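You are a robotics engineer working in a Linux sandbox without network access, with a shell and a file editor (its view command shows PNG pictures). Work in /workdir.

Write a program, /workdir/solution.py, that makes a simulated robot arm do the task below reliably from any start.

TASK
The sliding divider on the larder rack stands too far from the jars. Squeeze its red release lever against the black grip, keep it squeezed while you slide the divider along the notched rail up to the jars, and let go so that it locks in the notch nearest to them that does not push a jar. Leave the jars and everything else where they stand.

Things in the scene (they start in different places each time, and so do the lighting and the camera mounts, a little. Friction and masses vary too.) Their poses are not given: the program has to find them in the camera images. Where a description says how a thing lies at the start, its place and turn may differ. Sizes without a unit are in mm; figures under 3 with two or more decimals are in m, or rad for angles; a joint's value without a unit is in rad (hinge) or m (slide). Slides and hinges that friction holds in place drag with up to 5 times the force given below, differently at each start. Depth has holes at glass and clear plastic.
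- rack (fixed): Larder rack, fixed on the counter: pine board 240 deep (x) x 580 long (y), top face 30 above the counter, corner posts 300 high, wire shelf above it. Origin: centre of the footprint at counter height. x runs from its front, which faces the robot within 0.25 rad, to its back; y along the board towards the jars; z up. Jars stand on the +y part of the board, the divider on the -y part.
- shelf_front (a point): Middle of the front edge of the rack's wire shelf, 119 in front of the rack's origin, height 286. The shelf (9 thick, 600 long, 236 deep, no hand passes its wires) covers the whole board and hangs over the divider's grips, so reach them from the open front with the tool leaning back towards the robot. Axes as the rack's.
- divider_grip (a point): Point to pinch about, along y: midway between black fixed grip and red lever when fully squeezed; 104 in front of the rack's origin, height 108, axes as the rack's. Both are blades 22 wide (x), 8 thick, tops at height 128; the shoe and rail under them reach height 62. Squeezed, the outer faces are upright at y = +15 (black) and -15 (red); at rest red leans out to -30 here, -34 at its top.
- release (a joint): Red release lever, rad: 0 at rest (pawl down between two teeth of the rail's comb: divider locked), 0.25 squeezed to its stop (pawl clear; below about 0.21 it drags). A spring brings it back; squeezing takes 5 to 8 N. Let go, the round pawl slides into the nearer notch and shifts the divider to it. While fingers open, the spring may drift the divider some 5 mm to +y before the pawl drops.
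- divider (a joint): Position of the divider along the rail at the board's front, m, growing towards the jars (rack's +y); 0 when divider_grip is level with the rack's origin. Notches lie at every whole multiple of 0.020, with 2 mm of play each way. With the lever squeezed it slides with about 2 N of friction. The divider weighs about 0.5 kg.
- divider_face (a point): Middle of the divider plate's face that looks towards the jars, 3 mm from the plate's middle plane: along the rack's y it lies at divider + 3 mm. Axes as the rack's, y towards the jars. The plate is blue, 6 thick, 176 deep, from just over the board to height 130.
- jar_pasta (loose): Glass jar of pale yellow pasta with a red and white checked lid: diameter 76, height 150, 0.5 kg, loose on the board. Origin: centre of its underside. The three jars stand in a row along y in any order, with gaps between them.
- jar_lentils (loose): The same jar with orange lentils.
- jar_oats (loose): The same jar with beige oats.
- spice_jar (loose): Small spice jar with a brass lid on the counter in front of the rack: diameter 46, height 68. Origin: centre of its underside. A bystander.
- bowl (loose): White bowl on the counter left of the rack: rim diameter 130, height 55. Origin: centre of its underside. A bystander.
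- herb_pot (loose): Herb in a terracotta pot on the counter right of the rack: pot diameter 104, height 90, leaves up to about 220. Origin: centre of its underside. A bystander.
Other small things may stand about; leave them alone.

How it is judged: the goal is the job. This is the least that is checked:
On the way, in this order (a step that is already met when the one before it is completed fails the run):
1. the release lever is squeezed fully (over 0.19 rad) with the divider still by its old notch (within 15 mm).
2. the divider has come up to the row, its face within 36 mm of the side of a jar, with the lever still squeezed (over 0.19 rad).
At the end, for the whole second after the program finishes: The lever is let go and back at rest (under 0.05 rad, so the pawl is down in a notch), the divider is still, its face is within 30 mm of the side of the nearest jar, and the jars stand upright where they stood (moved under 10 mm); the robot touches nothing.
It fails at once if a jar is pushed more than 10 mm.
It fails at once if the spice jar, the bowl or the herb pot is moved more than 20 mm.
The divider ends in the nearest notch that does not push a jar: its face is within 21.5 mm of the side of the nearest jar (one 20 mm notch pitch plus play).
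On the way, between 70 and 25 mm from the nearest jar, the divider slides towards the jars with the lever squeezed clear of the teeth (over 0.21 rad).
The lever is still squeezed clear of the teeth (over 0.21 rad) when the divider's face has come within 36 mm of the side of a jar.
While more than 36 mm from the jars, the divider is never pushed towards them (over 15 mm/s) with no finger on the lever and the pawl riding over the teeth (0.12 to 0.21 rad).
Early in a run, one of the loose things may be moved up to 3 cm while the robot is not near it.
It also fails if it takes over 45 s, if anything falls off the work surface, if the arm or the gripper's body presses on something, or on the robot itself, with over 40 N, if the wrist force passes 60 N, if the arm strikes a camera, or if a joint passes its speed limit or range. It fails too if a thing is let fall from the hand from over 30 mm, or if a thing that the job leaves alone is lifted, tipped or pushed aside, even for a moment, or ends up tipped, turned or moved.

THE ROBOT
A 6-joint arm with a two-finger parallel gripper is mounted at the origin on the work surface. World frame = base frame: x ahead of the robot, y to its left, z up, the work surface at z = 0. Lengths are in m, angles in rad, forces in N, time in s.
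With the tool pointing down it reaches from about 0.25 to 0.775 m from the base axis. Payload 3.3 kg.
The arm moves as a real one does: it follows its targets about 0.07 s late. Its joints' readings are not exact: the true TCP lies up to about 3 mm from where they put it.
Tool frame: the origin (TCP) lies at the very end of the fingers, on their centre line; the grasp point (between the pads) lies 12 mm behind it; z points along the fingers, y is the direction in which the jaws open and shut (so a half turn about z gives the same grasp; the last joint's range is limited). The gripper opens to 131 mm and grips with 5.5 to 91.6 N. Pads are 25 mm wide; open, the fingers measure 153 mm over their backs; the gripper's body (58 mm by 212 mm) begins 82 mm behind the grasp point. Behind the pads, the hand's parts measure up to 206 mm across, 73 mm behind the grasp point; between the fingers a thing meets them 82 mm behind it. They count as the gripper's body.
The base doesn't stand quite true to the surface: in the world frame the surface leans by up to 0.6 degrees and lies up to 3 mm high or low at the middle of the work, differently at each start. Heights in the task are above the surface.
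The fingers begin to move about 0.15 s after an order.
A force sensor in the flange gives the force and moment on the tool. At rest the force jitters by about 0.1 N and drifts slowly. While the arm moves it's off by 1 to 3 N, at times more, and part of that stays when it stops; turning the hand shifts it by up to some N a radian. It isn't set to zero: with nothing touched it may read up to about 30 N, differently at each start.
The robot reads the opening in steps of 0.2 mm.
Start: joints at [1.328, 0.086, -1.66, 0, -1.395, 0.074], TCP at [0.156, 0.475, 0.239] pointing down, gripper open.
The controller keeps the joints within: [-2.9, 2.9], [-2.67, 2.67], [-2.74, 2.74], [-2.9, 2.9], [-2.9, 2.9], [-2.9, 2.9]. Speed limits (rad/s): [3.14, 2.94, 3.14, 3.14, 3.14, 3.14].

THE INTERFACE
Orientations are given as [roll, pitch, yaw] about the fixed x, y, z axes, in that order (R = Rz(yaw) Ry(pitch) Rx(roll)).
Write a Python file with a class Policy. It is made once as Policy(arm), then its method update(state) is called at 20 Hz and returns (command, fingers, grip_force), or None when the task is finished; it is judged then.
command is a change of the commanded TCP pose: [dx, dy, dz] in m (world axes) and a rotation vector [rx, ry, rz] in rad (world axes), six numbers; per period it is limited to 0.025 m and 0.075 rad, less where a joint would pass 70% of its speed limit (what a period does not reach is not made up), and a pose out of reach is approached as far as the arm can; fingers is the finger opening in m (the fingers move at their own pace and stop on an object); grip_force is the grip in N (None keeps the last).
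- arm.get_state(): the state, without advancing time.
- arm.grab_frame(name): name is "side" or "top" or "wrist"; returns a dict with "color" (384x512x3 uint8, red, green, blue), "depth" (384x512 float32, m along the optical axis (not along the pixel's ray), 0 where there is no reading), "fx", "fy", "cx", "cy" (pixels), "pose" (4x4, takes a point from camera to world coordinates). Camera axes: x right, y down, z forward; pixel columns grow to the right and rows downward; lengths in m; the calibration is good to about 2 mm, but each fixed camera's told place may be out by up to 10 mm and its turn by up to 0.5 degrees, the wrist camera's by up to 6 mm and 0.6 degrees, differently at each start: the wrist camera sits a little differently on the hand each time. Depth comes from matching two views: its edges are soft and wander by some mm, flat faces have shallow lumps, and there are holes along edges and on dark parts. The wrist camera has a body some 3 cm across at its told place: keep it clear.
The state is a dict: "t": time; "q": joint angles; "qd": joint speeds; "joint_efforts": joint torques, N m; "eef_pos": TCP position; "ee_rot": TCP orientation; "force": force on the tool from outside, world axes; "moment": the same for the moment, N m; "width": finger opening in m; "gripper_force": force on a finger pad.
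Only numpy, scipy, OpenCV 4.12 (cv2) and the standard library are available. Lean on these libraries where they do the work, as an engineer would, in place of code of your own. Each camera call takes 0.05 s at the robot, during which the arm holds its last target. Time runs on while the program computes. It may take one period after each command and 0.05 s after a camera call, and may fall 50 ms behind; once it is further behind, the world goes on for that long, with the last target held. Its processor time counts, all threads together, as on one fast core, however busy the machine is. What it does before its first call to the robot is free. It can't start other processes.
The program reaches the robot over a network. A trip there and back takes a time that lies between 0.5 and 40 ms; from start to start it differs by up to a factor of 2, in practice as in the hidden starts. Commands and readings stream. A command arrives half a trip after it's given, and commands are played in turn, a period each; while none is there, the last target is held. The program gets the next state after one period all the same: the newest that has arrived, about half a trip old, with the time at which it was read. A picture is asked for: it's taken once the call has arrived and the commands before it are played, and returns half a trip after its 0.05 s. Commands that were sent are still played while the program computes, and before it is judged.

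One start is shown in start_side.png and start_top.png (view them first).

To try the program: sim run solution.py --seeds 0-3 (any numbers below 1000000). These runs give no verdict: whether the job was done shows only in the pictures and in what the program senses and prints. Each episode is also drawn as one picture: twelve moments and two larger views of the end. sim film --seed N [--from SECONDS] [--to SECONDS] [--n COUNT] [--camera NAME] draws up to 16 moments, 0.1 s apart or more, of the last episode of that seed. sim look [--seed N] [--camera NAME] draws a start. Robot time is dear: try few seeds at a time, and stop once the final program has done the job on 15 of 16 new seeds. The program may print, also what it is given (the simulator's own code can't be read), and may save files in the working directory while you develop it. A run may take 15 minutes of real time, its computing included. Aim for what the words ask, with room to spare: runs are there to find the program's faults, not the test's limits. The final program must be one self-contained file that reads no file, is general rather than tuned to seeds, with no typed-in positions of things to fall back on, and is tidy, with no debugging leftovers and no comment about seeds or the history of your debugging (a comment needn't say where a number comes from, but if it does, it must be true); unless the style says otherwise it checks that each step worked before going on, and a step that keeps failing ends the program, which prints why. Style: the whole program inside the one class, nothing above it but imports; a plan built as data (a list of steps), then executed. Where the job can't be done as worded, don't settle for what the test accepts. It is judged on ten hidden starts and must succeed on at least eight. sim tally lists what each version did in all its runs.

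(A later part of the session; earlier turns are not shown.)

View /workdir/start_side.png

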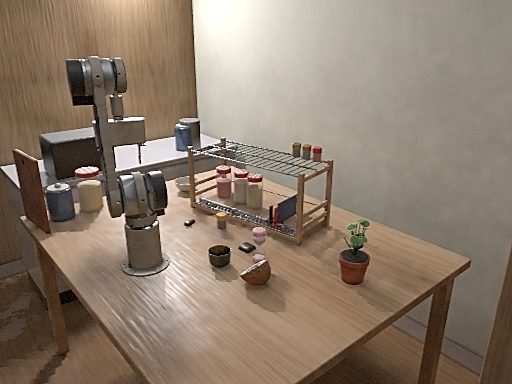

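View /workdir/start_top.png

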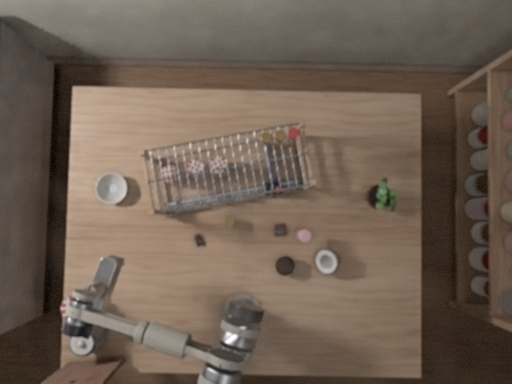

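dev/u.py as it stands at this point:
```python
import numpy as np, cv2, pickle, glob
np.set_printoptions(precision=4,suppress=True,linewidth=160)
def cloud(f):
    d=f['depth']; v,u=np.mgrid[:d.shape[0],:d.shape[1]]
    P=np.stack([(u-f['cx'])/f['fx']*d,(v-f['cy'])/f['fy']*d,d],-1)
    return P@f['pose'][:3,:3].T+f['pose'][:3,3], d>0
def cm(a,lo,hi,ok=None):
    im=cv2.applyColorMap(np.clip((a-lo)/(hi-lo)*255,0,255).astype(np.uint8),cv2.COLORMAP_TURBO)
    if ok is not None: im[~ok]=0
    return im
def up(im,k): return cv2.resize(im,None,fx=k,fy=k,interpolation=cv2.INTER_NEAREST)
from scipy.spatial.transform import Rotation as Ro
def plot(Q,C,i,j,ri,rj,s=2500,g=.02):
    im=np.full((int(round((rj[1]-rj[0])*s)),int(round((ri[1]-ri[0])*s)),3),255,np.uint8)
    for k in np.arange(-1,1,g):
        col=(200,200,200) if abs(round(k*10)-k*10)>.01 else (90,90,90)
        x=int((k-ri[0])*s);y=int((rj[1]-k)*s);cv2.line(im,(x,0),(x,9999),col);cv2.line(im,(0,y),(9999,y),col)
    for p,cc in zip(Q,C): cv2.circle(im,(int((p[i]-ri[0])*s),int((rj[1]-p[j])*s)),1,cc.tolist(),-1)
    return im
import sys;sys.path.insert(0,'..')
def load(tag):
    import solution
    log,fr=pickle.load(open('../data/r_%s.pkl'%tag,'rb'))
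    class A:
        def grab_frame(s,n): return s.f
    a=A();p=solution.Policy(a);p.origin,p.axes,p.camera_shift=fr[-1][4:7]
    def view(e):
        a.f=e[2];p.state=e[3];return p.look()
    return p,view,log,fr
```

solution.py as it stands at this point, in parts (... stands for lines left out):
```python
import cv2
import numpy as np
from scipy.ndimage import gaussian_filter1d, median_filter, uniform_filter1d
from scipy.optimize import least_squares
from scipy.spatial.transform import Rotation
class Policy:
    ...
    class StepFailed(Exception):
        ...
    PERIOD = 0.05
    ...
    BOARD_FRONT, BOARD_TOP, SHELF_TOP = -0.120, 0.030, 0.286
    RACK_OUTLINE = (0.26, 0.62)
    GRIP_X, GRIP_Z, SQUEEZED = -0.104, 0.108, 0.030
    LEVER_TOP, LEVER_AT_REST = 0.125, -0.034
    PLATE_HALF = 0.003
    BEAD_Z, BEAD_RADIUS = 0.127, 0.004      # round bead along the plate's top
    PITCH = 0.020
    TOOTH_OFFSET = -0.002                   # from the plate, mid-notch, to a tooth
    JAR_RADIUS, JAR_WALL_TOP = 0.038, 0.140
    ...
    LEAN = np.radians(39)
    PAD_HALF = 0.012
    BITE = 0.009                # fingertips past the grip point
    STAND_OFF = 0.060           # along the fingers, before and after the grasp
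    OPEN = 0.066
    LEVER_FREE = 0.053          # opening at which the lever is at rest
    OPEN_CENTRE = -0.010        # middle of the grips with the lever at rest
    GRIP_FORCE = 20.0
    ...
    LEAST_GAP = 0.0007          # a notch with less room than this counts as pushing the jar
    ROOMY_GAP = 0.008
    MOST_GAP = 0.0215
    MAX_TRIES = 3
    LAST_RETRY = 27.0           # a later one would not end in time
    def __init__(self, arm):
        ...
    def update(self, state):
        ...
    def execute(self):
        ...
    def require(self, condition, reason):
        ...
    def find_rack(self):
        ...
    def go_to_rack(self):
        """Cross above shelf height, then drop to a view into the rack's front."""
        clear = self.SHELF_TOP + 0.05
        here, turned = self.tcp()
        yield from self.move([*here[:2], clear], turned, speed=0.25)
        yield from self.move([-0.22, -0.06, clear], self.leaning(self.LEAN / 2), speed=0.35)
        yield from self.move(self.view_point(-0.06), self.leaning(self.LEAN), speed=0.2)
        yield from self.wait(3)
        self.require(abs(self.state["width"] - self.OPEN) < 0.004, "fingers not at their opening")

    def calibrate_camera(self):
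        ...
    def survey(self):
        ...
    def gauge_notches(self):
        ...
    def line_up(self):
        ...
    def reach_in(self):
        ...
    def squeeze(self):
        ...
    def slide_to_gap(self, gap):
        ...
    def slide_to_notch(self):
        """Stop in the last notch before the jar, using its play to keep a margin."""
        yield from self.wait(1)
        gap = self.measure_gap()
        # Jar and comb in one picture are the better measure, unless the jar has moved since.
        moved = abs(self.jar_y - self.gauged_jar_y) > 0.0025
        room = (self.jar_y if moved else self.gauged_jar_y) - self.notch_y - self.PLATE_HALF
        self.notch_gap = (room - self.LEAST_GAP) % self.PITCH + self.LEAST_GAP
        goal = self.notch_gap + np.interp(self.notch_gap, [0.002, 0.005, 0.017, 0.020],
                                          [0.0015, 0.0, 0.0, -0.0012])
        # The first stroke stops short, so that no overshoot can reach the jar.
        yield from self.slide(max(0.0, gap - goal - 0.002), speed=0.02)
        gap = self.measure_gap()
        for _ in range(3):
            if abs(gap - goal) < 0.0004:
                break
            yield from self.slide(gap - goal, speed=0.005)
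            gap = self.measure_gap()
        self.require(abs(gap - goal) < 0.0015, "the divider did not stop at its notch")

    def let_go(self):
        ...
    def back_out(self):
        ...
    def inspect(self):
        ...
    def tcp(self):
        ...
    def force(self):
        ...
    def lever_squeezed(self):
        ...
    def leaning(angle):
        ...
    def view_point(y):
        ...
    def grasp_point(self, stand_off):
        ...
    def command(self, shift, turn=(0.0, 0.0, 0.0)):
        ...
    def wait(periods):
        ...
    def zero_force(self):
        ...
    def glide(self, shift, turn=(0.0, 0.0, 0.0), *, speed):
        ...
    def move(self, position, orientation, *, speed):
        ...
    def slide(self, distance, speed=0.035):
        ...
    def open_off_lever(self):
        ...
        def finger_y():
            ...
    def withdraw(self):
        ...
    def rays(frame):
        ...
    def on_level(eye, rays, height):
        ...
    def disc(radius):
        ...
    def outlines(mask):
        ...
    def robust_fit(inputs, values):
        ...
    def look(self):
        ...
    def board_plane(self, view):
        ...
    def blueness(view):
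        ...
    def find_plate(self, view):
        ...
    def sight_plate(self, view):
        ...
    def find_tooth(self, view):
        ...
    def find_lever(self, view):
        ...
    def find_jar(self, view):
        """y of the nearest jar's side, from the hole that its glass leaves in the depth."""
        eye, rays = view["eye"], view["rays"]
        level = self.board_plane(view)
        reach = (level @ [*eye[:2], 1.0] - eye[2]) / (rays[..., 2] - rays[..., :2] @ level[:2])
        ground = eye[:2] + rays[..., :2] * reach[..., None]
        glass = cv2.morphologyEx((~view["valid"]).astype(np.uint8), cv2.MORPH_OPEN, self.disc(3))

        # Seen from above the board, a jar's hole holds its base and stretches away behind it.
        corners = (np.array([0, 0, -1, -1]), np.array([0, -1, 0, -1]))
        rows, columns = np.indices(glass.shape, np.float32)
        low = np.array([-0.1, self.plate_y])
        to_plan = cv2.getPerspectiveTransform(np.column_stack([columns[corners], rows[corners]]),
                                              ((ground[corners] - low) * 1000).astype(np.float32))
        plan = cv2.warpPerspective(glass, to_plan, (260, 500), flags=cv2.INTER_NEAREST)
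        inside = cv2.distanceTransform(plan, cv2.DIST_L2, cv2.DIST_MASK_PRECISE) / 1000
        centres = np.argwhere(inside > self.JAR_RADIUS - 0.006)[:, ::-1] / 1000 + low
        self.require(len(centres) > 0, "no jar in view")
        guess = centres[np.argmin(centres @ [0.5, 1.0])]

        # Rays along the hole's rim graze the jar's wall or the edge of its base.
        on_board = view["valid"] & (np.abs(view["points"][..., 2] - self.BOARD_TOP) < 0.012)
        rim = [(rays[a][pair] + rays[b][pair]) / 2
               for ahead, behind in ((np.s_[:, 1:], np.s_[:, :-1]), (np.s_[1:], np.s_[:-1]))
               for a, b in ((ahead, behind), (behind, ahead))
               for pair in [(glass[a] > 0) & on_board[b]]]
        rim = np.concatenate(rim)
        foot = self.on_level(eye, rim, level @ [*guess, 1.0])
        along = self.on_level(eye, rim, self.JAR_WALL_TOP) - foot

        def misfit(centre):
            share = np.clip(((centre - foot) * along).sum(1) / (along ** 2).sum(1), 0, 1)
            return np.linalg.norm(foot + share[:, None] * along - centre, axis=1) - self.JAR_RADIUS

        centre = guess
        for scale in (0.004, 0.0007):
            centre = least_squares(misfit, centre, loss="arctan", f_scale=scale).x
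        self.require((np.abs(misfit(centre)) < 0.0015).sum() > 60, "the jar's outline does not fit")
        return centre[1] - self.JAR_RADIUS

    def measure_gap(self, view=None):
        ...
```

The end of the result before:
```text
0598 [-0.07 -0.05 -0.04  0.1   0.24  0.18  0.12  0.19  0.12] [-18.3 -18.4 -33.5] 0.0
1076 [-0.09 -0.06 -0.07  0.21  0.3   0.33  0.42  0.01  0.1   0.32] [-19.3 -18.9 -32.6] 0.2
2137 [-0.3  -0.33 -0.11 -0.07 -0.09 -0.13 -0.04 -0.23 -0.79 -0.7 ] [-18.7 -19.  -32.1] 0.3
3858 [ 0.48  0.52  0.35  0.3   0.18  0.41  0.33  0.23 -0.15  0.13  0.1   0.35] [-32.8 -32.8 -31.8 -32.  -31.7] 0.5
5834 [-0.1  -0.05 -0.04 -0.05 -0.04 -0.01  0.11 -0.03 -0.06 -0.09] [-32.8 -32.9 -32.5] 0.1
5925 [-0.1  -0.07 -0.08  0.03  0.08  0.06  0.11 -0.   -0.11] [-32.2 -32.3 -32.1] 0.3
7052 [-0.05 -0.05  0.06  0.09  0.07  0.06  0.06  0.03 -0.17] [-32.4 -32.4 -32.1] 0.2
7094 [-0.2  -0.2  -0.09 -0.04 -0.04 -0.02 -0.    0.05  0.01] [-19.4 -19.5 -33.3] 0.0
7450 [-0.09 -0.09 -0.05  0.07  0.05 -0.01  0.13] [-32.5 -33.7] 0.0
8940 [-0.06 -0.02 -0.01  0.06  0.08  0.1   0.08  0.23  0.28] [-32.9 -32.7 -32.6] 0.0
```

```bash
cd /workdir; python3 - <<'E'
s=open('solution.py').read()
def rep(a,b):
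    global s
    assert s.count(a)==1,(s.count(a),a); s=s.replace(a,b)
rep("self.gauged_jar_y) > 0.0025","self.gauged_jar_y) > 0.002")
rep('''        yield from self.move(self.view_point(-0.06), self.leaning(self.LEAN), speed=0.2)
        yield from self.wait(3)
''','''        yield from self.move(goal, self.leaning(self.LEAN), speed=0.2)
        yield from self.wait(3)
        self.require(np.linalg.norm(self.tcp()[0] - goal) < 0.03, "the hand did not get to the rack")
''')
rep("        clear = self.SHELF_TOP + 0.05\n","        clear, goal = self.SHELF_TOP + 0.05, self.view_point(-0.06)\n")
rep("self.move([-0.22, -0.06, clear]","self.move([goal[0] - 0.03, goal[1], clear]")
rep('''        rim = [(rays[a][pair] + rays[b][pair]) / 2
               for ahead, behind in ((np.s_[:, 1:], np.s_[:, :-1]), (np.s_[1:], np.s_[:-1]))
               for a, b in ((ahead, behind), (behind, ahead))
               for pair in [(glass[a] > 0) & on_board[b]]]
''','''        rim = []
        for a, b in ((np.s_[:, 1:], np.s_[:, :-1]), (np.s_[1:], np.s_[:-1])):
            crossing = ((glass[a] > 0) & on_board[b]) | ((glass[b] > 0) & on_board[a])
            rim.append((rays[a][crossing] + rays[b][crossing]) / 2)
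''')
rep('''        rim = np.concatenate(rim)
''','''        rim = np.concatenate(rim)
        self.require(len(rim) > 60, "the jar's outline is not in view")
''')
open('solution.py','w').write(s)
E
sed -n 1,260p solution.py; sim run solution.py --seeds 100-107
```

```text
import cv2
import numpy as np
from scipy.ndimage import gaussian_filter1d, median_filter, uniform_filter1d
from scipy.optimize import least_squares
from scipy.spatial.transform import Rotation


class Policy:
    """Slides the larder rack's divider up to the jars and lets it lock.

    Positions are kept in the rack's frame (x to its back, y towards the jars,
    z up). Every step is a generator that yields one arm command per period.
    """

    class StepFailed(Exception):
        """A step's check did not pass."""

    PERIOD = 0.05

    # The rack and its divider.
    BOARD_FRONT, BOARD_TOP, SHELF_TOP = -0.120, 0.030, 0.286
    RACK_OUTLINE = (0.26, 0.62)
    GRIP_X, GRIP_Z, SQUEEZED = -0.104, 0.108, 0.030
    LEVER_TOP, LEVER_AT_REST = 0.125, -0.034
    PLATE_HALF = 0.003
    BEAD_Z, BEAD_RADIUS = 0.127, 0.004      # round bead along the plate's top
    PITCH = 0.020
    TOOTH_OFFSET = -0.002                   # from the plate, mid-notch, to a tooth
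    JAR_RADIUS, JAR_WALL_TOP = 0.038, 0.140

    # The hand. Less lean brings the wrist camera to the shelf; more lean
    # brings the elbow to its limit and the wrist to its singularity.
    LEAN = np.radians(39)
    PAD_HALF = 0.012
    BITE = 0.009                # fingertips past the grip point
    STAND_OFF = 0.060           # along the fingers, before and after the grasp
    OPEN = 0.066
    LEVER_FREE = 0.053          # opening at which the lever is at rest
    OPEN_CENTRE = -0.010        # middle of the grips with the lever at rest
    GRIP_FORCE = 20.0

    # The choice of notch.
    LEAST_GAP = 0.0007          # a notch with less room than this counts as pushing the jar
    ROOMY_GAP = 0.008
    MOST_GAP = 0.0215

    MAX_TRIES = 3
    LAST_RETRY = 27.0           # a later one would not end in time

    def __init__(self, arm):
        cv2.setNumThreads(1)
        self.arm = arm
        self.state = None
        self.fingers = self.OPEN
        self.camera_shift = np.zeros(3)     # wrist camera's error, tool frame
        self.origin = self.axes = None      # the rack's pose
        self.force_zero = np.zeros(3)
        self.plate_y = None                 # the plate's middle plane
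        self.jar_y = None                   # the nearest jar's side
        self.notch_y = None                 # where a notch puts the plate
        self.gauged_jar_y = None            # the jar's side in the notch's picture
        self.notch_gap = 0.0                # room at the middle of the chosen notch
        self.final_gap = None

        # (name, action, its arguments, step to go back to if it fails)
        self.plan = [
            ("find rack", self.find_rack, (), "find rack"),
            ("go to rack", self.go_to_rack, (), "go to rack"),
            ("calibrate", self.calibrate_camera, (), "calibrate"),
            ("survey", self.survey, (), "survey"),
            ("gauge notches", self.gauge_notches, (), "gauge notches"),
            ("line up", self.line_up, (), "line up"),
            ("reach in", self.reach_in, (), "line up"),
            ("squeeze", self.squeeze, (), "line up"),
            ("slide near", self.slide_to_gap, (0.055,), "slide near"),
            ("slide close", self.slide_to_gap, (0.028,), "slide close"),
            ("slide to notch", self.slide_to_notch, (), "slide to notch"),
            ("let go", self.let_go, (), "let go"),
            ("back out", self.back_out, (), "back out"),
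            ("inspect", self.inspect, (), "gauge notches"),
        ]
        self.commands = self.execute()

    # ------------------------------------------------------------ execution

    def update(self, state):
        self.state = state
        command = next(self.commands, None)
        if command is None:
            return None
        return command, self.fingers, self.GRIP_FORCE

    def execute(self):
        names = [step[0] for step in self.plan]
        failures = dict.fromkeys(names, 0)
        index = 0
        while index < len(self.plan):
            name, action, arguments, retry_from = self.plan[index]
            try:
                yield from action(*arguments)
                index += 1
            except self.StepFailed as reason:
                failures[name] += 1
                print(f"Step '{name}' failed: {reason}")
                if failures[name] >= self.MAX_TRIES or self.state["t"] > self.LAST_RETRY:
                    print(f"Giving up at step '{name}'.")
                    if self.state["width"] < self.SQUEEZED + 0.01:
                        yield from self.open_off_lever()
                        yield from self.withdraw()
                    return
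                index = names.index(retry_from)
        print(f"Done: divider locked {self.final_gap * 1000:.1f} mm from the nearest jar.")

    def require(self, condition, reason):
        if not condition:
            raise self.StepFailed(reason)

    # ---------------------------------------------------------------- steps

    def find_rack(self):
        """Rough pose of the rack, from its shelf's outline in the top view."""
        yield from self.wait(1)
        frame = self.arm.grab_frame("top")
        eye, rays = self.rays(frame)
        height = eye[2] + rays[..., 2] * frame["depth"]
        raised = ((frame["depth"] == 0) | (height > 0.06)).astype(np.uint8)
        raised = cv2.morphologyEx(raised, cv2.MORPH_OPEN, np.ones((2, 2), np.uint8))
        raised = cv2.morphologyEx(raised, cv2.MORPH_CLOSE, np.ones((3, 3), np.uint8))
        cv2.drawContours(raised, self.outlines(raised), -1, 1, cv2.FILLED)
        raised = cv2.morphologyEx(raised, cv2.MORPH_OPEN, self.disc(10))

        boxes = []
        for outline in self.outlines(raised):
            points = self.on_level(eye, rays[outline[:, 0, 1], outline[:, 0, 0]], self.SHELF_TOP)
            centre, size, angle = cv2.minAreaRect(points.astype(np.float32))
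            if size[0] > size[1]:
                size, angle = size[::-1], angle + 90
            misfit = np.abs(np.subtract(size, self.RACK_OUTLINE)).sum()
            boxes.append((misfit, centre, (angle + 90) % 180 - 90))
        self.require(boxes and min(boxes)[0] < 0.09, "no rack in the top view")
        _, centre, yaw = min(boxes)
        self.origin = np.array([*centre, 0.0])
        self.axes = Rotation.from_euler("z", yaw, degrees=True)

    def go_to_rack(self):
        """Cross above shelf height, then drop to a view into the rack's front."""
        clear, goal = self.SHELF_TOP + 0.05, self.view_point(-0.06)
        here, turned = self.tcp()
        yield from self.move([*here[:2], clear], turned, speed=0.25)
        yield from self.move([goal[0] - 0.03, goal[1], clear], self.leaning(self.LEAN / 2), speed=0.35)
        yield from self.move(goal, self.leaning(self.LEAN), speed=0.2)
        yield from self.wait(3)
        self.require(np.linalg.norm(self.tcp()[0] - goal) < 0.03, "the hand did not get to the rack")
        self.require(abs(self.state["width"] - self.OPEN) < 0.004, "fingers not at their opening")

    def calibrate_camera(self):
        """Shift the wrist camera so that it sees the pads where they are."""
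        yield from self.wait(1)
        self.camera_shift = np.zeros(3)
        view = self.look()
        here, turned = self.tcp()
        points = turned.inv().apply(view["points"][view["valid"]] - here)
        points = points[(points[:, 2] > -0.040) & (points[:, 2] < -0.012)
                        & (np.abs(points[:, 0]) < 0.022)
                        & (np.abs(np.abs(points[:, 1]) - self.OPEN / 2) < 0.015)]
        faces, tops = [], []
        for pad in (points[points[:, 1] < 0], points[points[:, 1] > 0]):
            self.require(len(pad) > 100, "the pads are not in view")
            tops.append(np.percentile(pad[:, 0], 90))
            flank = pad[(pad[:, 0] < tops[-1] - 0.003) & (pad[:, 0] > tops[-1] - 0.016)]
            faces.append(np.sign(pad[0, 1]) * np.percentile(np.abs(flank[:, 1]), 30))
        self.require(abs(faces[1] - faces[0] - self.state["width"]) < 0.005,
                     "the pads seen do not match the opening")
        self.camera_shift = np.array([self.PAD_HALF - np.mean(tops), -np.mean(faces), 0.0])

    def survey(self):
        """Refine the rack's pose on its board, and find the divider and the jars."""
        yield from self.wait(1)
        view = self.look()
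        points = view["points"][view["valid"]]
        level = self.board_plane(view)
        above = points[:, 2] - points[:, :2] @ level[:2] - level[2] + self.BOARD_TOP
        front = points[(above > 0.008) & (above < 0.023) & (np.abs(points[:, 1]) < 0.26)
                       & (np.abs(points[:, 0] - self.BOARD_FRONT) < 0.04)]
        self.require(len(front) > 200, "the board's front edge is not in view")
        slope, offset = self.robust_fit(front[:, 1:2], front[:, 0])
        on_edge = front[np.abs(front[:, 0] - slope * front[:, 1] - offset) < 0.003]
        self.require(len(on_edge) > 200 and np.ptp(on_edge[:, 1]) > 0.2,
                     "the board's front edge is not a line")

        turn = Rotation.from_euler("z", -np.arctan(slope))
        corner = np.array([offset, 0.0, level @ [self.GRIP_X, view["eye"][1], 1.0]])
        self.origin = self.origin + self.axes.apply(
            corner - turn.apply([self.BOARD_FRONT, 0.0, self.BOARD_TOP]))
        self.axes = self.axes * turn

        view = self.look()
        self.plate_y = self.find_plate(view)
        self.jar_y = self.find_jar(view)

    def gauge_notches(self):
        """See the jar's side and the comb in one picture, from straight in front.

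        The divider's own place is no guide to the notches: it has play, and
        its pawl may start perched on a tooth.
        """
        yield from self.move(self.view_point(self.jar_y), self.leaning(self.LEAN), speed=0.08)
        yield from self.wait(3)
        view = self.look()
        self.gauged_jar_y = self.jar_y = self.find_jar(view)
        self.notch_y = self.find_tooth(view) - self.TOOTH_OFFSET

    def line_up(self):
        """Stand off from the grips with the open fingers in line with them."""
        for speed in (0.12, 0.05):
            yield from self.move(self.grasp_point(self.STAND_OFF), self.leaning(self.LEAN), speed=speed)
            yield from self.wait(2)
            self.plate_y = self.sight_plate(self.look())
        self.require(np.linalg.norm(self.tcp()[0] - self.grasp_point(self.STAND_OFF)) < 0.005,
                     "the hand did not get in front of the grips")

    def reach_in(self):
        yield from self.zero_force()
        start = self.tcp()[0]
        for command in self.glide(self.grasp_point(0.0) - start, speed=0.05):
            if np.linalg.norm(self.force()) > 10.0:
                yield from self.move(start, self.leaning(self.LEAN), speed=0.06)
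                raise self.StepFailed("the hand met something on its way in")
            yield command
        yield from self.wait(5)
        self.plate_y = self.sight_plate(self.look())

    def squeeze(self):
        """Close while centring the hand, so the lever moves and the black grip does not."""
        yield from self.zero_force()
        count = 20
        shift = self.plate_y - self.tcp()[0][1]
        for width in np.linspace(self.OPEN, self.SQUEEZED, count):
            self.fingers = width
            yield self.command([0.0, shift / count, 0.0])
        self.fingers = 0.0
        yield from self.wait(10)
        if not self.lever_squeezed():
            width = self.state["width"]
            yield from self.open_off_lever()
            yield from self.withdraw()
            raise self.StepFailed(f"the fingers stopped at {width * 1000:.1f} mm")

    def slide_to_gap(self, gap):
        """Slide up to a gap from the jar as last seen, and look at the jar again."""
        yield from self.slide(max(0.0, self.jar_y - gap - self.PLATE_HALF - self.tcp()[0][1]))
        self.measure_gap()

    def slide_to_notch(self):
        """Stop in the last notch before the jar, using its play to keep a margin."""
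        yield from self.wait(1)
        gap = self.measure_gap()
        # Jar and comb in one picture are the better measure, unless the jar has moved since.
        moved = abs(self.jar_y - self.gauged_jar_y) > 0.002
        room = (self.jar_y if moved else self.gauged_jar_y) - self.notch_y - self.PLATE_HALF
seed 100: ran (22.12 s)
  peaks (forces smoothed over 0.04 s; joint_speed as a share of its limit): {'wrist_N': 26.81, 'joint_speed': 0.36}
  printed:
    Done: divider locked 19.0 mm from the nearest jar.
seed 101: ran (21.01 s)
  peaks (forces smoothed over 0.04 s; joint_speed as a share of its limit): {'wrist_N': 12.78, 'joint_speed': 0.49}
  printed:
    Done: divider locked 12.6 mm from the nearest jar.
seed 102: ran (21.41 s)
  peaks (forces smoothed over 0.04 s; joint_speed as a share of its limit): {'wrist_N': 12.13, 'joint_speed': 0.49}
  printed:
    Done: divider locked 16.2 mm from the nearest jar.
seed 103: ran (20.67 s)
  peaks (forces smoothed over 0.04 s; joint_speed as a share of its limit): {'wrist_N': 12.26, 'joint_speed': 0.45}
  printed:
    Done: divider locked 16.7 mm from the nearest jar.
seed 104: ran (23.72 s)
  peaks (forces smoothed over 0.04 s; joint_speed as a share of its limit): {'wrist_N': 26.95, 'joint_speed': 0.36}
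  printed:
    Done: divider locked 10.0 mm from the nearest jar.
seed 105: ran (21.53 s)
  peaks (forces smoothed over 0.04 s; joint_speed as a share of its limit): {'wrist_N': 33.76, 'joint_speed': 0.38}
  printed:
    Done: divider locked 4.7 mm from the nearest jar.
seed 106: ran (21.18 s)
  peaks (forces smoothed over 0.04 s; joint_speed as a share of its limit): {'wrist_N': 12.32, 'joint_speed': 0.43}
  printed:
    Done: divider locked 16.9 mm from the nearest jar.
seed 107: ran (21.35 s)
  peaks (forces smoothed over 0.04 s; joint_speed as a share of its limit): {'wrist_N': 12.79, 'joint_speed': 0.69}
  printed:
    Done: divider locked 15.1 mm from the nearest jar.
seed 100 drawn, picture: /workdir/pics/film_24_100.png
seed 101 drawn, picture: /workdir/pics/film_24_101.png
seed 102 drawn, picture: /workdir/pics/film_24_102.png
seed 103 drawn, picture: /workdir/pics/film_24_103.png
seed 104 drawn, picture: /workdir/pics/film_24_104.png
seed 105 drawn, picture: /workdir/pics/film_24_105.png
seed 106 drawn, picture: /workdir/pics/film_24_106.png
seed 107 drawn, picture: /workdir/pics/film_24_107.png
8 run
```

```bash
cd /workdir; python3 dev/mk.py; sim run dev/traced.py --seeds 105 | tee data/o1.txt; sim run dev/traced.py --seeds 107 | tee data/o2.txt | grep -E "origin|peaks"; cd dev; python3 - <<'E'
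from u import *
for f,mode in (('o1',0),('o2',1)):
    tag=[l.split()[0] for l in open('../data/%s.txt'%f) if 'origin' in l][0]
    log,fr=pickle.load(open('../data/r_%s.pkl'%tag,'rb'));o,ax=fr[-1][4:6]
    for k,(s,st,F,fi) in enumerate(log):
        if (mode==0 and s.startswith('slide') and st['t']<16) or (mode==1 and abs(st['qd']).max()>1.7): print(s,'%.2f'%st['t'],(ax.inv().apply(st['eef_pos']-o)*1e3).round(2),F.round(0),st['q'][3:5].round(2),st['qd'].round(2))
E
```

```text
seed 105: ran (21.72 s)
  peaks (forces smoothed over 0.04 s; joint_speed as a share of its limit): {'wrist_N': 33.09, 'joint_speed': 0.39}
  printed:
    find rack      t=0.1 w=131.2 tcp=[-466.6  289.4  238.1] plate=0.0 jar=0.0 F=[0. 0. 0.]..[0. 0. 0.]
    go to rack     t=4.2 w=66.1 tcp=[-189.5  -60.5  194.1] plate=0.0 jar=0.0 F=[ 1. -3.  0.]..[5. 3. 9.]
    calibrate      t=4.3 w=66.1 tcp=[-189.4  -60.2  194.3] plate=0.0 jar=0.0 F=[ 2. -2.  5.]..[ 2. -2.  5.]
    survey         t=4.4 w=66.1 tcp=[-179.7  -59.7  190.2] plate=-170.5 jar=-46.9 F=[ 1. -2.  5.]..[ 1. -2.  5.]
    gauge notches  t=5.1 w=66.1 tcp=[-190.4  -45.1  194.5] plate=-170.5 jar=-46.8 F=[ 1. -3.  4.]..[ 3. -0.  6.]
    line up        t=7.4 w=66.1 tcp=[-135.9 -182.2  146.9] plate=-174.0 jar=-46.8 F=[ 0. -2.  4.]..[ 2. -0.  6.]
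    reach in       t=9.0 w=66.1 tcp=[ -98.5 -184.2  100.6] plate=-174.3 jar=-46.8 F=[-1. -2. -1.]..[1. 1. 5.]
    squeeze        t=10.8 w=29.8 tcp=[ -96.4 -173.1  103. ] plate=-174.3 jar=-46.8 F=[-5. -7. -1.]..[1. 6. 8.]
       gap 54.87 plate-tcp 0.02 notchgap 3.29 jar-gauged -0.16
    slide near     t=13.1 w=29.6 tcp=[ -96.4 -104.9  103.1] plate=-104.9 jar=-47.0 F=[ -6.  -7. -26.]..[23.  3.  8.]
       gap 27.83 plate-tcp -0.16 notchgap 3.29 jar-gauged -0.40
    slide close    t=14.2 w=29.6 tcp=[-96.3 -77.9 103. ] plate=-78.1 jar=-47.2 F=[ 7. -7. -1.]..[13. -5.  5.]
       gap 27.82 plate-tcp -0.15 notchgap 3.29 jar-gauged -0.41
       gap 6.69 plate-tcp -0.41 notchgap 3.29 jar-gauged -0.41
       gap 4.29 plate-tcp -0.34 notchgap 3.29 jar-gauged -0.33
    slide to notch t=16.7 w=29.6 tcp=[-96.1 -54.1 103. ] plate=-54.4 jar=-47.2 F=[ 5. -7.  2.]..[11. -6.  6.]
    let go         t=18.9 w=65.9 tcp=[-97.  -68.1  99.9] plate=-54.4 jar=-47.2 F=[-7. -7. -2.]..[ 7.  7. 10.]
    back out       t=20.1 w=66.1 tcp=[-134.2  -69.   147.9] plate=-54.4 jar=-47.2 F=[-1. -2. -2.]..[ 2.  1. -1.]
       gap 4.85 plate-tcp 14.21 notchgap 3.29 jar-gauged -0.06
       lever 32.8
    inspect        t=20.2 w=66.1 tcp=[-134.2  -68.9  147.9] plate=-54.7 jar=-46.9 F=[ 0.  1. -2.]..[ 1.  1. -2.]
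    Done: divider locked 4.8 mm from the nearest jar.
    4016 origin [0.614 0.188 0.004] yaw 0.007 shift [-1.3 -5.   0. ] qmin [ 0.12 -0.55 -2.52 -0.99 -1.6   0.07] qmax [ 1.33  0.09 -1.46  0.   -0.22  1.32]
seed 105 drawn, picture: /workdir/pics/film_25_105.png
1 run
  peaks (forces smoothed over 0.04 s; joint_speed as a share of its limit): {'wrist_N': 12.84, 'joint_speed': 0.69}
    5465 origin [ 0.553 -0.064 -0.002] yaw 0.121 shift [ 0.  -1.2  0. ] qmin [-0.83 -0.74 -2.47 -0.07 -1.6  -1.5 ] qmax [ 1.33  0.09 -1.47  0.87 -0.51  0.18]
slide near 10.86 [ -96.42 -173.05  103.03] [-5.  2.  7.] [-0.41 -0.22] [-0.   -0.   -0.   -0.   -0.    0.01]
slide near 10.91 [ -96.42 -173.08  103.03] [-6.  3.  7.] [-0.41 -0.22] [ 0.    0.   -0.   -0.02 -0.    0.03]
slide near 10.96 [ -96.43 -173.01  103.03] [-6. -2.  8.] [-0.41 -0.22] [ 0.01  0.   -0.01 -0.07 -0.    0.08]
slide near 11.01 [ -96.44 -172.93  103.03] [-5. -7.  7.] [-0.42 -0.22] [ 0.02  0.   -0.01 -0.11 -0.    0.13]
slide near 11.06 [ -96.45 -172.55  103.03] [-5. -7.  7.] [-0.42 -0.22] [ 0.03  0.   -0.01 -0.14  0.    0.18]
slide near 11.11 [ -96.46 -171.78  103.04] [-4. -7.  5.] [-0.43 -0.22] [ 0.05  0.   -0.02 -0.17 -0.    0.22]
slide near 11.16 [ -96.46 -170.68  103.05] [-0. -7.  1.] [-0.44 -0.22] [ 0.07  0.   -0.02 -0.2  -0.    0.26]
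slide near 11.21 [ -96.47 -169.31  103.09] [ 4. -7. -3.] [-0.45 -0.22] [ 0.08  0.   -0.02 -0.23 -0.    0.29]
slide near 11.26 [ -96.48 -167.74  103.11] [ 8. -7. -8.] [-0.46 -0.22] [ 0.09 -0.   -0.02 -0.26  0.    0.32]
slide near 11.31 [ -96.51 -165.97  103.14] [ 11.  -7. -12.] [-0.48 -0.22] [ 0.1  -0.   -0.03 -0.28  0.    0.35]
slide near 11.36 [ -96.53 -164.02  103.2 ] [ 13.  -7. -14.] [-0.49 -0.22] [ 0.1   0.   -0.03 -0.3  -0.    0.38]
slide near 11.41 [ -96.56 -161.93  103.25] [ 15.  -6. -18.] [-0.51 -0.22] [ 0.11 -0.   -0.03 -0.31 -0.01  0.4 ]
slide near 11.46 [ -96.63 -159.8   103.32] [ 19.  -7. -23.] [-0.52 -0.22] [ 0.11  0.   -0.03 -0.33 -0.01  0.42]
slide near 11.51 [ -96.71 -157.57  103.36] [ 23.  -7. -26.] [-0.54 -0.22] [ 0.12  0.01 -0.03 -0.34 -0.01  0.43]
slide near 11.56 [ -96.69 -155.21  103.35] [ 22.  -7. -24.] [-0.56 -0.22] [ 0.12  0.02 -0.02 -0.35 -0.02  0.44]
slide near 11.61 [ -96.66 -152.8   103.32] [ 17.  -6. -19.] [-0.58 -0.22] [ 0.13  0.02 -0.02 -0.36 -0.03  0.45]
slide near 11.66 [ -96.63 -150.34  103.31] [ 14.  -7. -17.] [-0.59 -0.22] [ 0.13  0.02 -0.01 -0.36 -0.03  0.45]
slide near 11.71 [ -96.6  -147.81  103.31] [ 12.  -7. -16.] [-0.61 -0.22] [ 0.13  0.02 -0.01 -0.35 -0.03  0.45]
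slide near 11.76 [ -96.59 -145.22  103.29] [ 12.  -7. -15.] [-0.63 -0.23] [ 0.13  0.02 -0.01 -0.35 -0.03  0.44]
slide near 11.81 [ -96.59 -142.59  103.27] [ 10.  -6. -15.] [-0.65 -0.23] [ 0.14  0.02 -0.01 -0.34 -0.03  0.44]
slide near 11.86 [ -96.56 -139.94  103.27] [ 10.  -6. -14.] [-0.66 -0.23] [ 0.14  0.02 -0.01 -0.33 -0.04  0.43]
slide near 11.91 [ -96.54 -137.29  103.26] [  9.  -7. -13.] [-0.68 -0.23] [ 0.13  0.03 -0.01 -0.32 -0.04  0.42]
slide near 11.96 [ -96.52 -134.65  103.26] [  9.  -6. -12.] [-0.7  -0.23] [ 0.13  0.03 -0.   -0.31 -0.04  0.41]
slide near 12.01 [ -96.5  -132.05  103.25] [  8.  -6. -12.] [-0.71 -0.24] [ 0.13  0.03 -0.   -0.3  -0.04  0.39]
slide near 12.06 [ -96.49 -129.48  103.24] [  8.  -6. -11.] [-0.73 -0.24] [ 0.13  0.03  0.   -0.28 -0.04  0.37]
slide near 12.11 [ -96.48 -126.94  103.23] [  7.  -6. -10.] [-0.74 -0.24] [ 0.13  0.03  0.   -0.27 -0.04  0.36]
slide near 12.16 [ -96.47 -124.43  103.22] [  8.  -7. -10.] [-0.75 -0.24] [ 0.12  0.03  0.   -0.25 -0.04  0.34]
slide near 12.21 [ -96.48 -121.99  103.2 ] [10. -6. -8.] [-0.77 -0.24] [ 0.12  0.03  0.   -0.24 -0.03  0.32]
slide near 12.26 [ -96.48 -119.61  103.18] [12. -7. -7.] [-0.78 -0.24] [ 0.11  0.03  0.   -0.22 -0.03  0.3 ]
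slide near 12.31 [ -96.48 -117.34  103.17] [15. -6. -7.] [-0.79 -0.25] [ 0.1   0.02  0.   -0.21 -0.03  0.28]
slide near 12.36 [ -96.49 -115.19  103.15] [18. -7. -6.] [-0.8  -0.25] [ 0.1   0.02  0.   -0.19 -0.02  0.25]
slide near 12.41 [ -96.48 -113.21  103.14] [20. -6. -7.] [-0.81 -0.25] [ 0.09  0.02  0.01 -0.17 -0.03  0.23]
slide near 12.46 [ -96.47 -111.53  103.15] [19. -6. -6.] [-0.81 -0.25] [ 0.08  0.02  0.01 -0.15 -0.04  0.21]
slide near 12.51 [ -96.46 -110.06  103.12] [17. -7. -4.] [-0.82 -0.25] [ 0.08  0.02  0.01 -0.13 -0.03  0.18]
slide near 12.56 [ -96.43 -108.69  103.12] [15. -7. -2.] [-0.83 -0.25] [ 0.07  0.02  0.01 -0.11 -0.03  0.15]
slide near 12.61 [ -96.43 -107.51  103.11] [13. -6. -1.] [-0.83 -0.26] [ 0.06  0.02  0.01 -0.09 -0.02  0.13]
slide near 12.66 [ -96.42 -106.52  103.11] [13. -7. -1.] [-0.84 -0.26] [ 0.04  0.01  0.01 -0.07 -0.02  0.1 ]
slide near 12.71 [ -96.4  -105.77  103.11] [12. -7. -1.] [-0.84 -0.26] [ 0.03  0.01  0.01 -0.05 -0.02  0.07]
slide near 12.76 [ -96.4  -105.24  103.11] [11. -6.  0.] [-0.84 -0.26] [ 0.02  0.01  0.   -0.03 -0.01  0.04]
slide near 12.81 [ -96.39 -104.95  103.11] [11. -6.  1.] [-0.84 -0.26] [ 0.01  0.    0.   -0.01 -0.01  0.02]
slide near 12.86 [ -96.4  -104.89  103.09] [11. -7.  1.] [-0.84 -0.26] [ 0. -0. -0. -0. -0.  0.]
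slide near 12.91 [ -96.4  -104.88  103.09] [11. -7.  0.] [-0.84 -0.26] [-0.  0. -0.  0. -0.  0.]
slide near 12.96 [ -96.39 -104.88  103.1 ] [11. -6.  1.] [-0.84 -0.26] [ 0. -0.  0.  0.  0. -0.]
slide near 13.01 [ -96.39 -104.88  103.1 ] [11. -6.  1.] [-0.84 -0.26] [ 0.  0. -0. -0.  0. -0.]
slide near 13.06 [ -96.39 -104.88  103.1 ] [11. -7.  0.] [-0.84 -0.26] [-0.  0.  0.  0. -0. -0.]
slide close 13.18 [ -96.39 -104.87  103.11] [11. -7.  1.] [-0.84 -0.26] [ 0.    0.   -0.    0.    0.    0.01]
slide close 13.22 [ -96.4  -104.82  103.11] [13. -7. -1.] [-0.84 -0.26] [ 0.01  0.    0.   -0.02 -0.01  0.05]
slide close 13.28 [ -96.42 -104.42  103.1 ] [13. -7. -1.] [-0.85 -0.26] [ 0.04  0.01  0.01 -0.07 -0.02  0.1 ]
slide close 13.32 [ -96.41 -103.5   103.11] [12. -7. -0.] [-0.85 -0.26] [ 0.06  0.02  0.01 -0.1  -0.03  0.15]
slide close 13.38 [ -96.39 -102.07  103.1 ] [10. -7.  1.] [-0.86 -0.26] [ 0.09  0.03  0.01 -0.13 -0.04  0.2 ]
slide close 13.43 [ -96.39 -100.21  103.08] [10. -7.  2.] [-0.86 -0.26] [ 0.1   0.03  0.02 -0.15 -0.05  0.23]
slide close 13.47 [-96.38 -98.04 103.08] [ 9. -7.  2.] [-0.87 -0.27] [ 0.12  0.04  0.02 -0.16 -0.05  0.25]
slide close 13.53 [-96.37 -95.68 103.07] [10. -7.  2.] [-0.88 -0.27] [ 0.13  0.04  0.02 -0.17 -0.06  0.26]
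slide close 13.57 [-96.35 -93.17 103.07] [10. -6.  2.] [-0.89 -0.27] [ 0.13  0.04  0.03 -0.17 -0.06  0.26]
slide close 13.62 [-96.33 -90.61 103.07] [10. -6.  3.] [-0.9  -0.28] [ 0.13  0.05  0.03 -0.16 -0.06  0.26]
slide close 13.68 [-96.32 -88.11 103.06] [10. -7.  3.] [-0.9  -0.28] [ 0.13  0.04  0.03 -0.15 -0.06  0.24]
slide close 13.72 [-96.31 -85.69 103.05] [10. -7.  3.] [-0.91 -0.28] [ 0.12  0.04  0.03 -0.14 -0.06  0.22]
slide close 13.78 [-96.29 -83.49 103.05] [ 9. -6.  3.] [-0.92 -0.29] [ 0.11  0.04  0.03 -0.12 -0.05  0.19]
slide close 13.82 [-96.28 -81.54 103.04] [ 9. -6.  3.] [-0.92 -0.29] [ 0.09  0.03  0.02 -0.1  -0.05  0.16]
slide close 13.88 [-96.27 -79.95 103.03] [ 7. -6.  4.] [-0.93 -0.29] [ 0.07  0.03  0.02 -0.07 -0.03  0.12]
slide close 13.93 [-96.25 -78.77 103.03] [ 7. -5.  4.] [-0.93 -0.29] [ 0.05  0.02  0.01 -0.05 -0.02  0.08]
slide close 13.97 [-96.24 -78.11 103.03] [ 7. -6.  5.] [-0.93 -0.29] [ 0.02  0.01  0.   -0.02 -0.01  0.03]
slide close 14.03 [-96.25 -77.91 103.03] [ 7. -6.  5.] [-0.93 -0.29] [ 0.   -0.    0.   -0.   -0.    0.01]
slide close 14.07 [-96.25 -77.89 103.03] [ 7. -6.  4.] [-0.93 -0.29] [-0. -0.  0.  0. -0.  0.]
slide close 14.12 [-96.26 -77.9  103.02] [ 7. -6.  5.] [-0.93 -0.29] [-0.  0. -0.  0. -0. -0.]
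slide close 14.18 [-96.25 -77.9  103.03] [ 8. -6.  5.] [-0.93 -0.29] [ 0. -0.  0. -0. -0.  0.]
slide close 14.22 [-96.25 -77.9  103.03] [ 7. -6.  5.] [-0.93 -0.29] [-0. -0.  0. -0. -0. -0.]
slide to notch 14.34 [-96.26 -77.91 103.01] [ 7. -6.  5.] [-0.93 -0.29] [-0.  0.  0.  0.  0. -0.]
slide to notch 14.46 [-96.26 -77.91 103.01] [ 7. -6.  5.] [-0.93 -0.29] [ 0.  0. -0.  0. -0. -0.]
slide to notch 14.51 [-96.26 -77.9  103.02] [ 7. -6.  5.] [-0.93 -0.29] [ 0.    0.   -0.   -0.01 -0.    0.02]
slide to notch 14.56 [-96.28 -77.85 103.03] [11. -7.  2.] [-0.93 -0.29] [ 0.01  0.01  0.   -0.02 -0.01  0.04]
slide to notch 14.61 [-96.28 -77.57 103.03] [ 9. -7.  2.] [-0.94 -0.29] [ 0.03  0.01  0.01 -0.03 -0.02  0.05]
slide to notch 14.66 [-96.26 -76.95 103.03] [ 7. -7.  4.] [-0.94 -0.3 ] [ 0.04  0.02  0.01 -0.04 -0.02  0.07]
slide to notch 14.71 [-96.26 -76.09 103.03] [ 7. -6.  4.] [-0.94 -0.3 ] [ 0.05  0.02  0.01 -0.05 -0.03  0.09]
slide to notch 14.76 [-96.25 -75.06 103.03] [ 7. -6.  4.] [-0.94 -0.3 ] [ 0.06  0.02  0.02 -0.06 -0.03  0.1 ]
slide to notch 14.81 [-96.26 -73.89 103.01] [ 7. -6.  4.] [-0.94 -0.3 ] [ 0.06  0.02  0.02 -0.06 -0.03  0.11]
slide to notch 14.86 [-96.25 -72.6  103.  ] [ 7. -7.  4.] [-0.95 -0.3 ] [ 0.07  0.03  0.02 -0.06 -0.03  0.11]
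slide to notch 14.91 [-96.23 -71.24 103.02] [ 7. -7.  4.] [-0.95 -0.3 ] [ 0.07  0.03  0.02 -0.07 -0.04  0.12]
slide to notch 14.96 [-96.23 -69.8  103.01] [ 7. -7.  4.] [-0.95 -0.3 ] [ 0.07  0.03  0.02 -0.07 -0.04  0.12]
slide to notch 15.01 [-96.22 -68.33 103.01] [ 8. -6.  4.] [-0.96 -0.31] [ 0.07  0.03  0.02 -0.07 -0.04  0.12]
slide to notch 15.06 [-96.21 -66.85 103.02] [ 7. -6.  4.] [-0.96 -0.31] [ 0.07  0.03  0.02 -0.07 -0.04  0.12]
slide to notch 15.11 [-96.21 -65.38 103.  ] [ 8. -6.  4.] [-0.96 -0.31] [ 0.07  0.03  0.02 -0.06 -0.04  0.12]
slide to notch 15.16 [-96.19 -63.94 103.01] [ 8. -6.  4.] [-0.97 -0.31] [ 0.07  0.03  0.02 -0.06 -0.04  0.11]
slide to notch 15.21 [-96.19 -62.56 103.01] [ 7. -6.  5.] [-0.97 -0.31] [ 0.07  0.03  0.02 -0.05 -0.04  0.1 ]
slide to notch 15.26 [-96.19 -61.27 102.98] [ 7. -6.  5.] [-0.97 -0.32] [ 0.06  0.03  0.02 -0.05 -0.03  0.1 ]
slide to notch 15.31 [-96.18 -60.08 102.98] [ 7. -6.  5.] [-0.98 -0.32] [ 0.06  0.02  0.02 -0.04 -0.03  0.09]
slide to notch 15.36 [-96.16 -59.01 103.  ] [ 7. -6.  5.] [-0.98 -0.32] [ 0.05  0.02  0.02 -0.04 -0.03  0.07]
slide to notch 15.41 [-96.16 -58.12 102.98] [ 6. -6.  5.] [-0.98 -0.32] [ 0.04  0.02  0.01 -0.03 -0.02  0.06]
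slide to notch 15.46 [-96.16 -57.4  102.98] [ 7. -6.  5.] [-0.98 -0.32] [ 0.03  0.01  0.01 -0.02 -0.02  0.04]
slide to notch 15.51 [-96.15 -56.89 102.99] [ 6. -6.  6.] [-0.98 -0.32] [ 0.02  0.01  0.01 -0.01 -0.01  0.03]
slide to notch 15.56 [-96.15 -56.62 102.98] [ 7. -7.  5.] [-0.98 -0.32] [ 0.01  0.    0.   -0.01 -0.01  0.01]
slide to notch 15.61 [-96.16 -56.54 102.98] [ 7. -6.  5.] [-0.98 -0.32] [ 0.  0. -0.  0. -0.  0.]
slide to notch 15.66 [-96.17 -56.53 102.97] [ 7. -7.  5.] [-0.98 -0.32] [ 0. -0.  0. -0.  0. -0.]
slide to notch 15.71 [-96.17 -56.52 102.97] [ 6. -6.  5.] [-0.98 -0.32] [-0. -0. -0. -0. -0. -0.]
slide to notch 15.76 [-96.17 -56.54 102.96] [ 7. -6.  5.] [-0.98 -0.32] [ 0.  0.  0. -0.  0. -0.]
slide to notch 15.81 [-96.15 -56.52 102.98] [ 6. -6.  5.] [-0.98 -0.32] [-0. -0.  0.  0. -0. -0.]
slide to notch 15.93 [-96.16 -56.53 102.98] [ 7. -6.  5.] [-0.98 -0.32] [ 0.  0. -0.  0. -0. -0.]
slide to notch 15.97 [-96.16 -56.54 102.97] [ 7. -6.  5.] [-0.98 -0.32] [ 0.   -0.    0.   -0.   -0.    0.01]
go to rack 1.92 [-273.42  225.87  337.2 ] [-1.  1.  4.] [-0.06 -1.58] [-1.84 -0.56 -0.27  0.19 -0.   -0.98]
go to rack 1.97 [-270.92  201.67  337.03] [-2.  1.  2.] [-0.05 -1.58] [-1.99 -0.42 -0.2   0.27  0.02 -1.11]
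go to rack 2.02 [-268.03  178.09  336.91] [-3.  1.  3.] [-0.03 -1.58] [-2.1  -0.27 -0.12  0.33  0.14 -1.21]
go to rack 2.07 [-264.36  155.17  337.  ] [-2.  0.  2.] [-0.01 -1.57] [-2.15 -0.12 -0.05  0.38  0.2  -1.26]
go to rack 2.12 [-260.76  132.69  337.04] [-2.  1.  4.] [ 0.01 -1.56] [-2.14  0.01  0.    0.42  0.23 -1.26]
go to rack 2.17 [-257.88  110.76  336.44] [-3.  1.  3.] [ 0.03 -1.54] [-2.07  0.1   0.01  0.44  0.25 -1.21]
go to rack 2.22 [-255.45   89.69  335.44] [-4.  3.  3.] [ 0.05 -1.53] [-1.94  0.22  0.07  0.44  0.26 -1.13]
go to rack 2.27 [-252.73   69.59  334.88] [-4.  3.  3.] [ 0.07 -1.52] [-1.78  0.33  0.14  0.42  0.27 -1.01]
```

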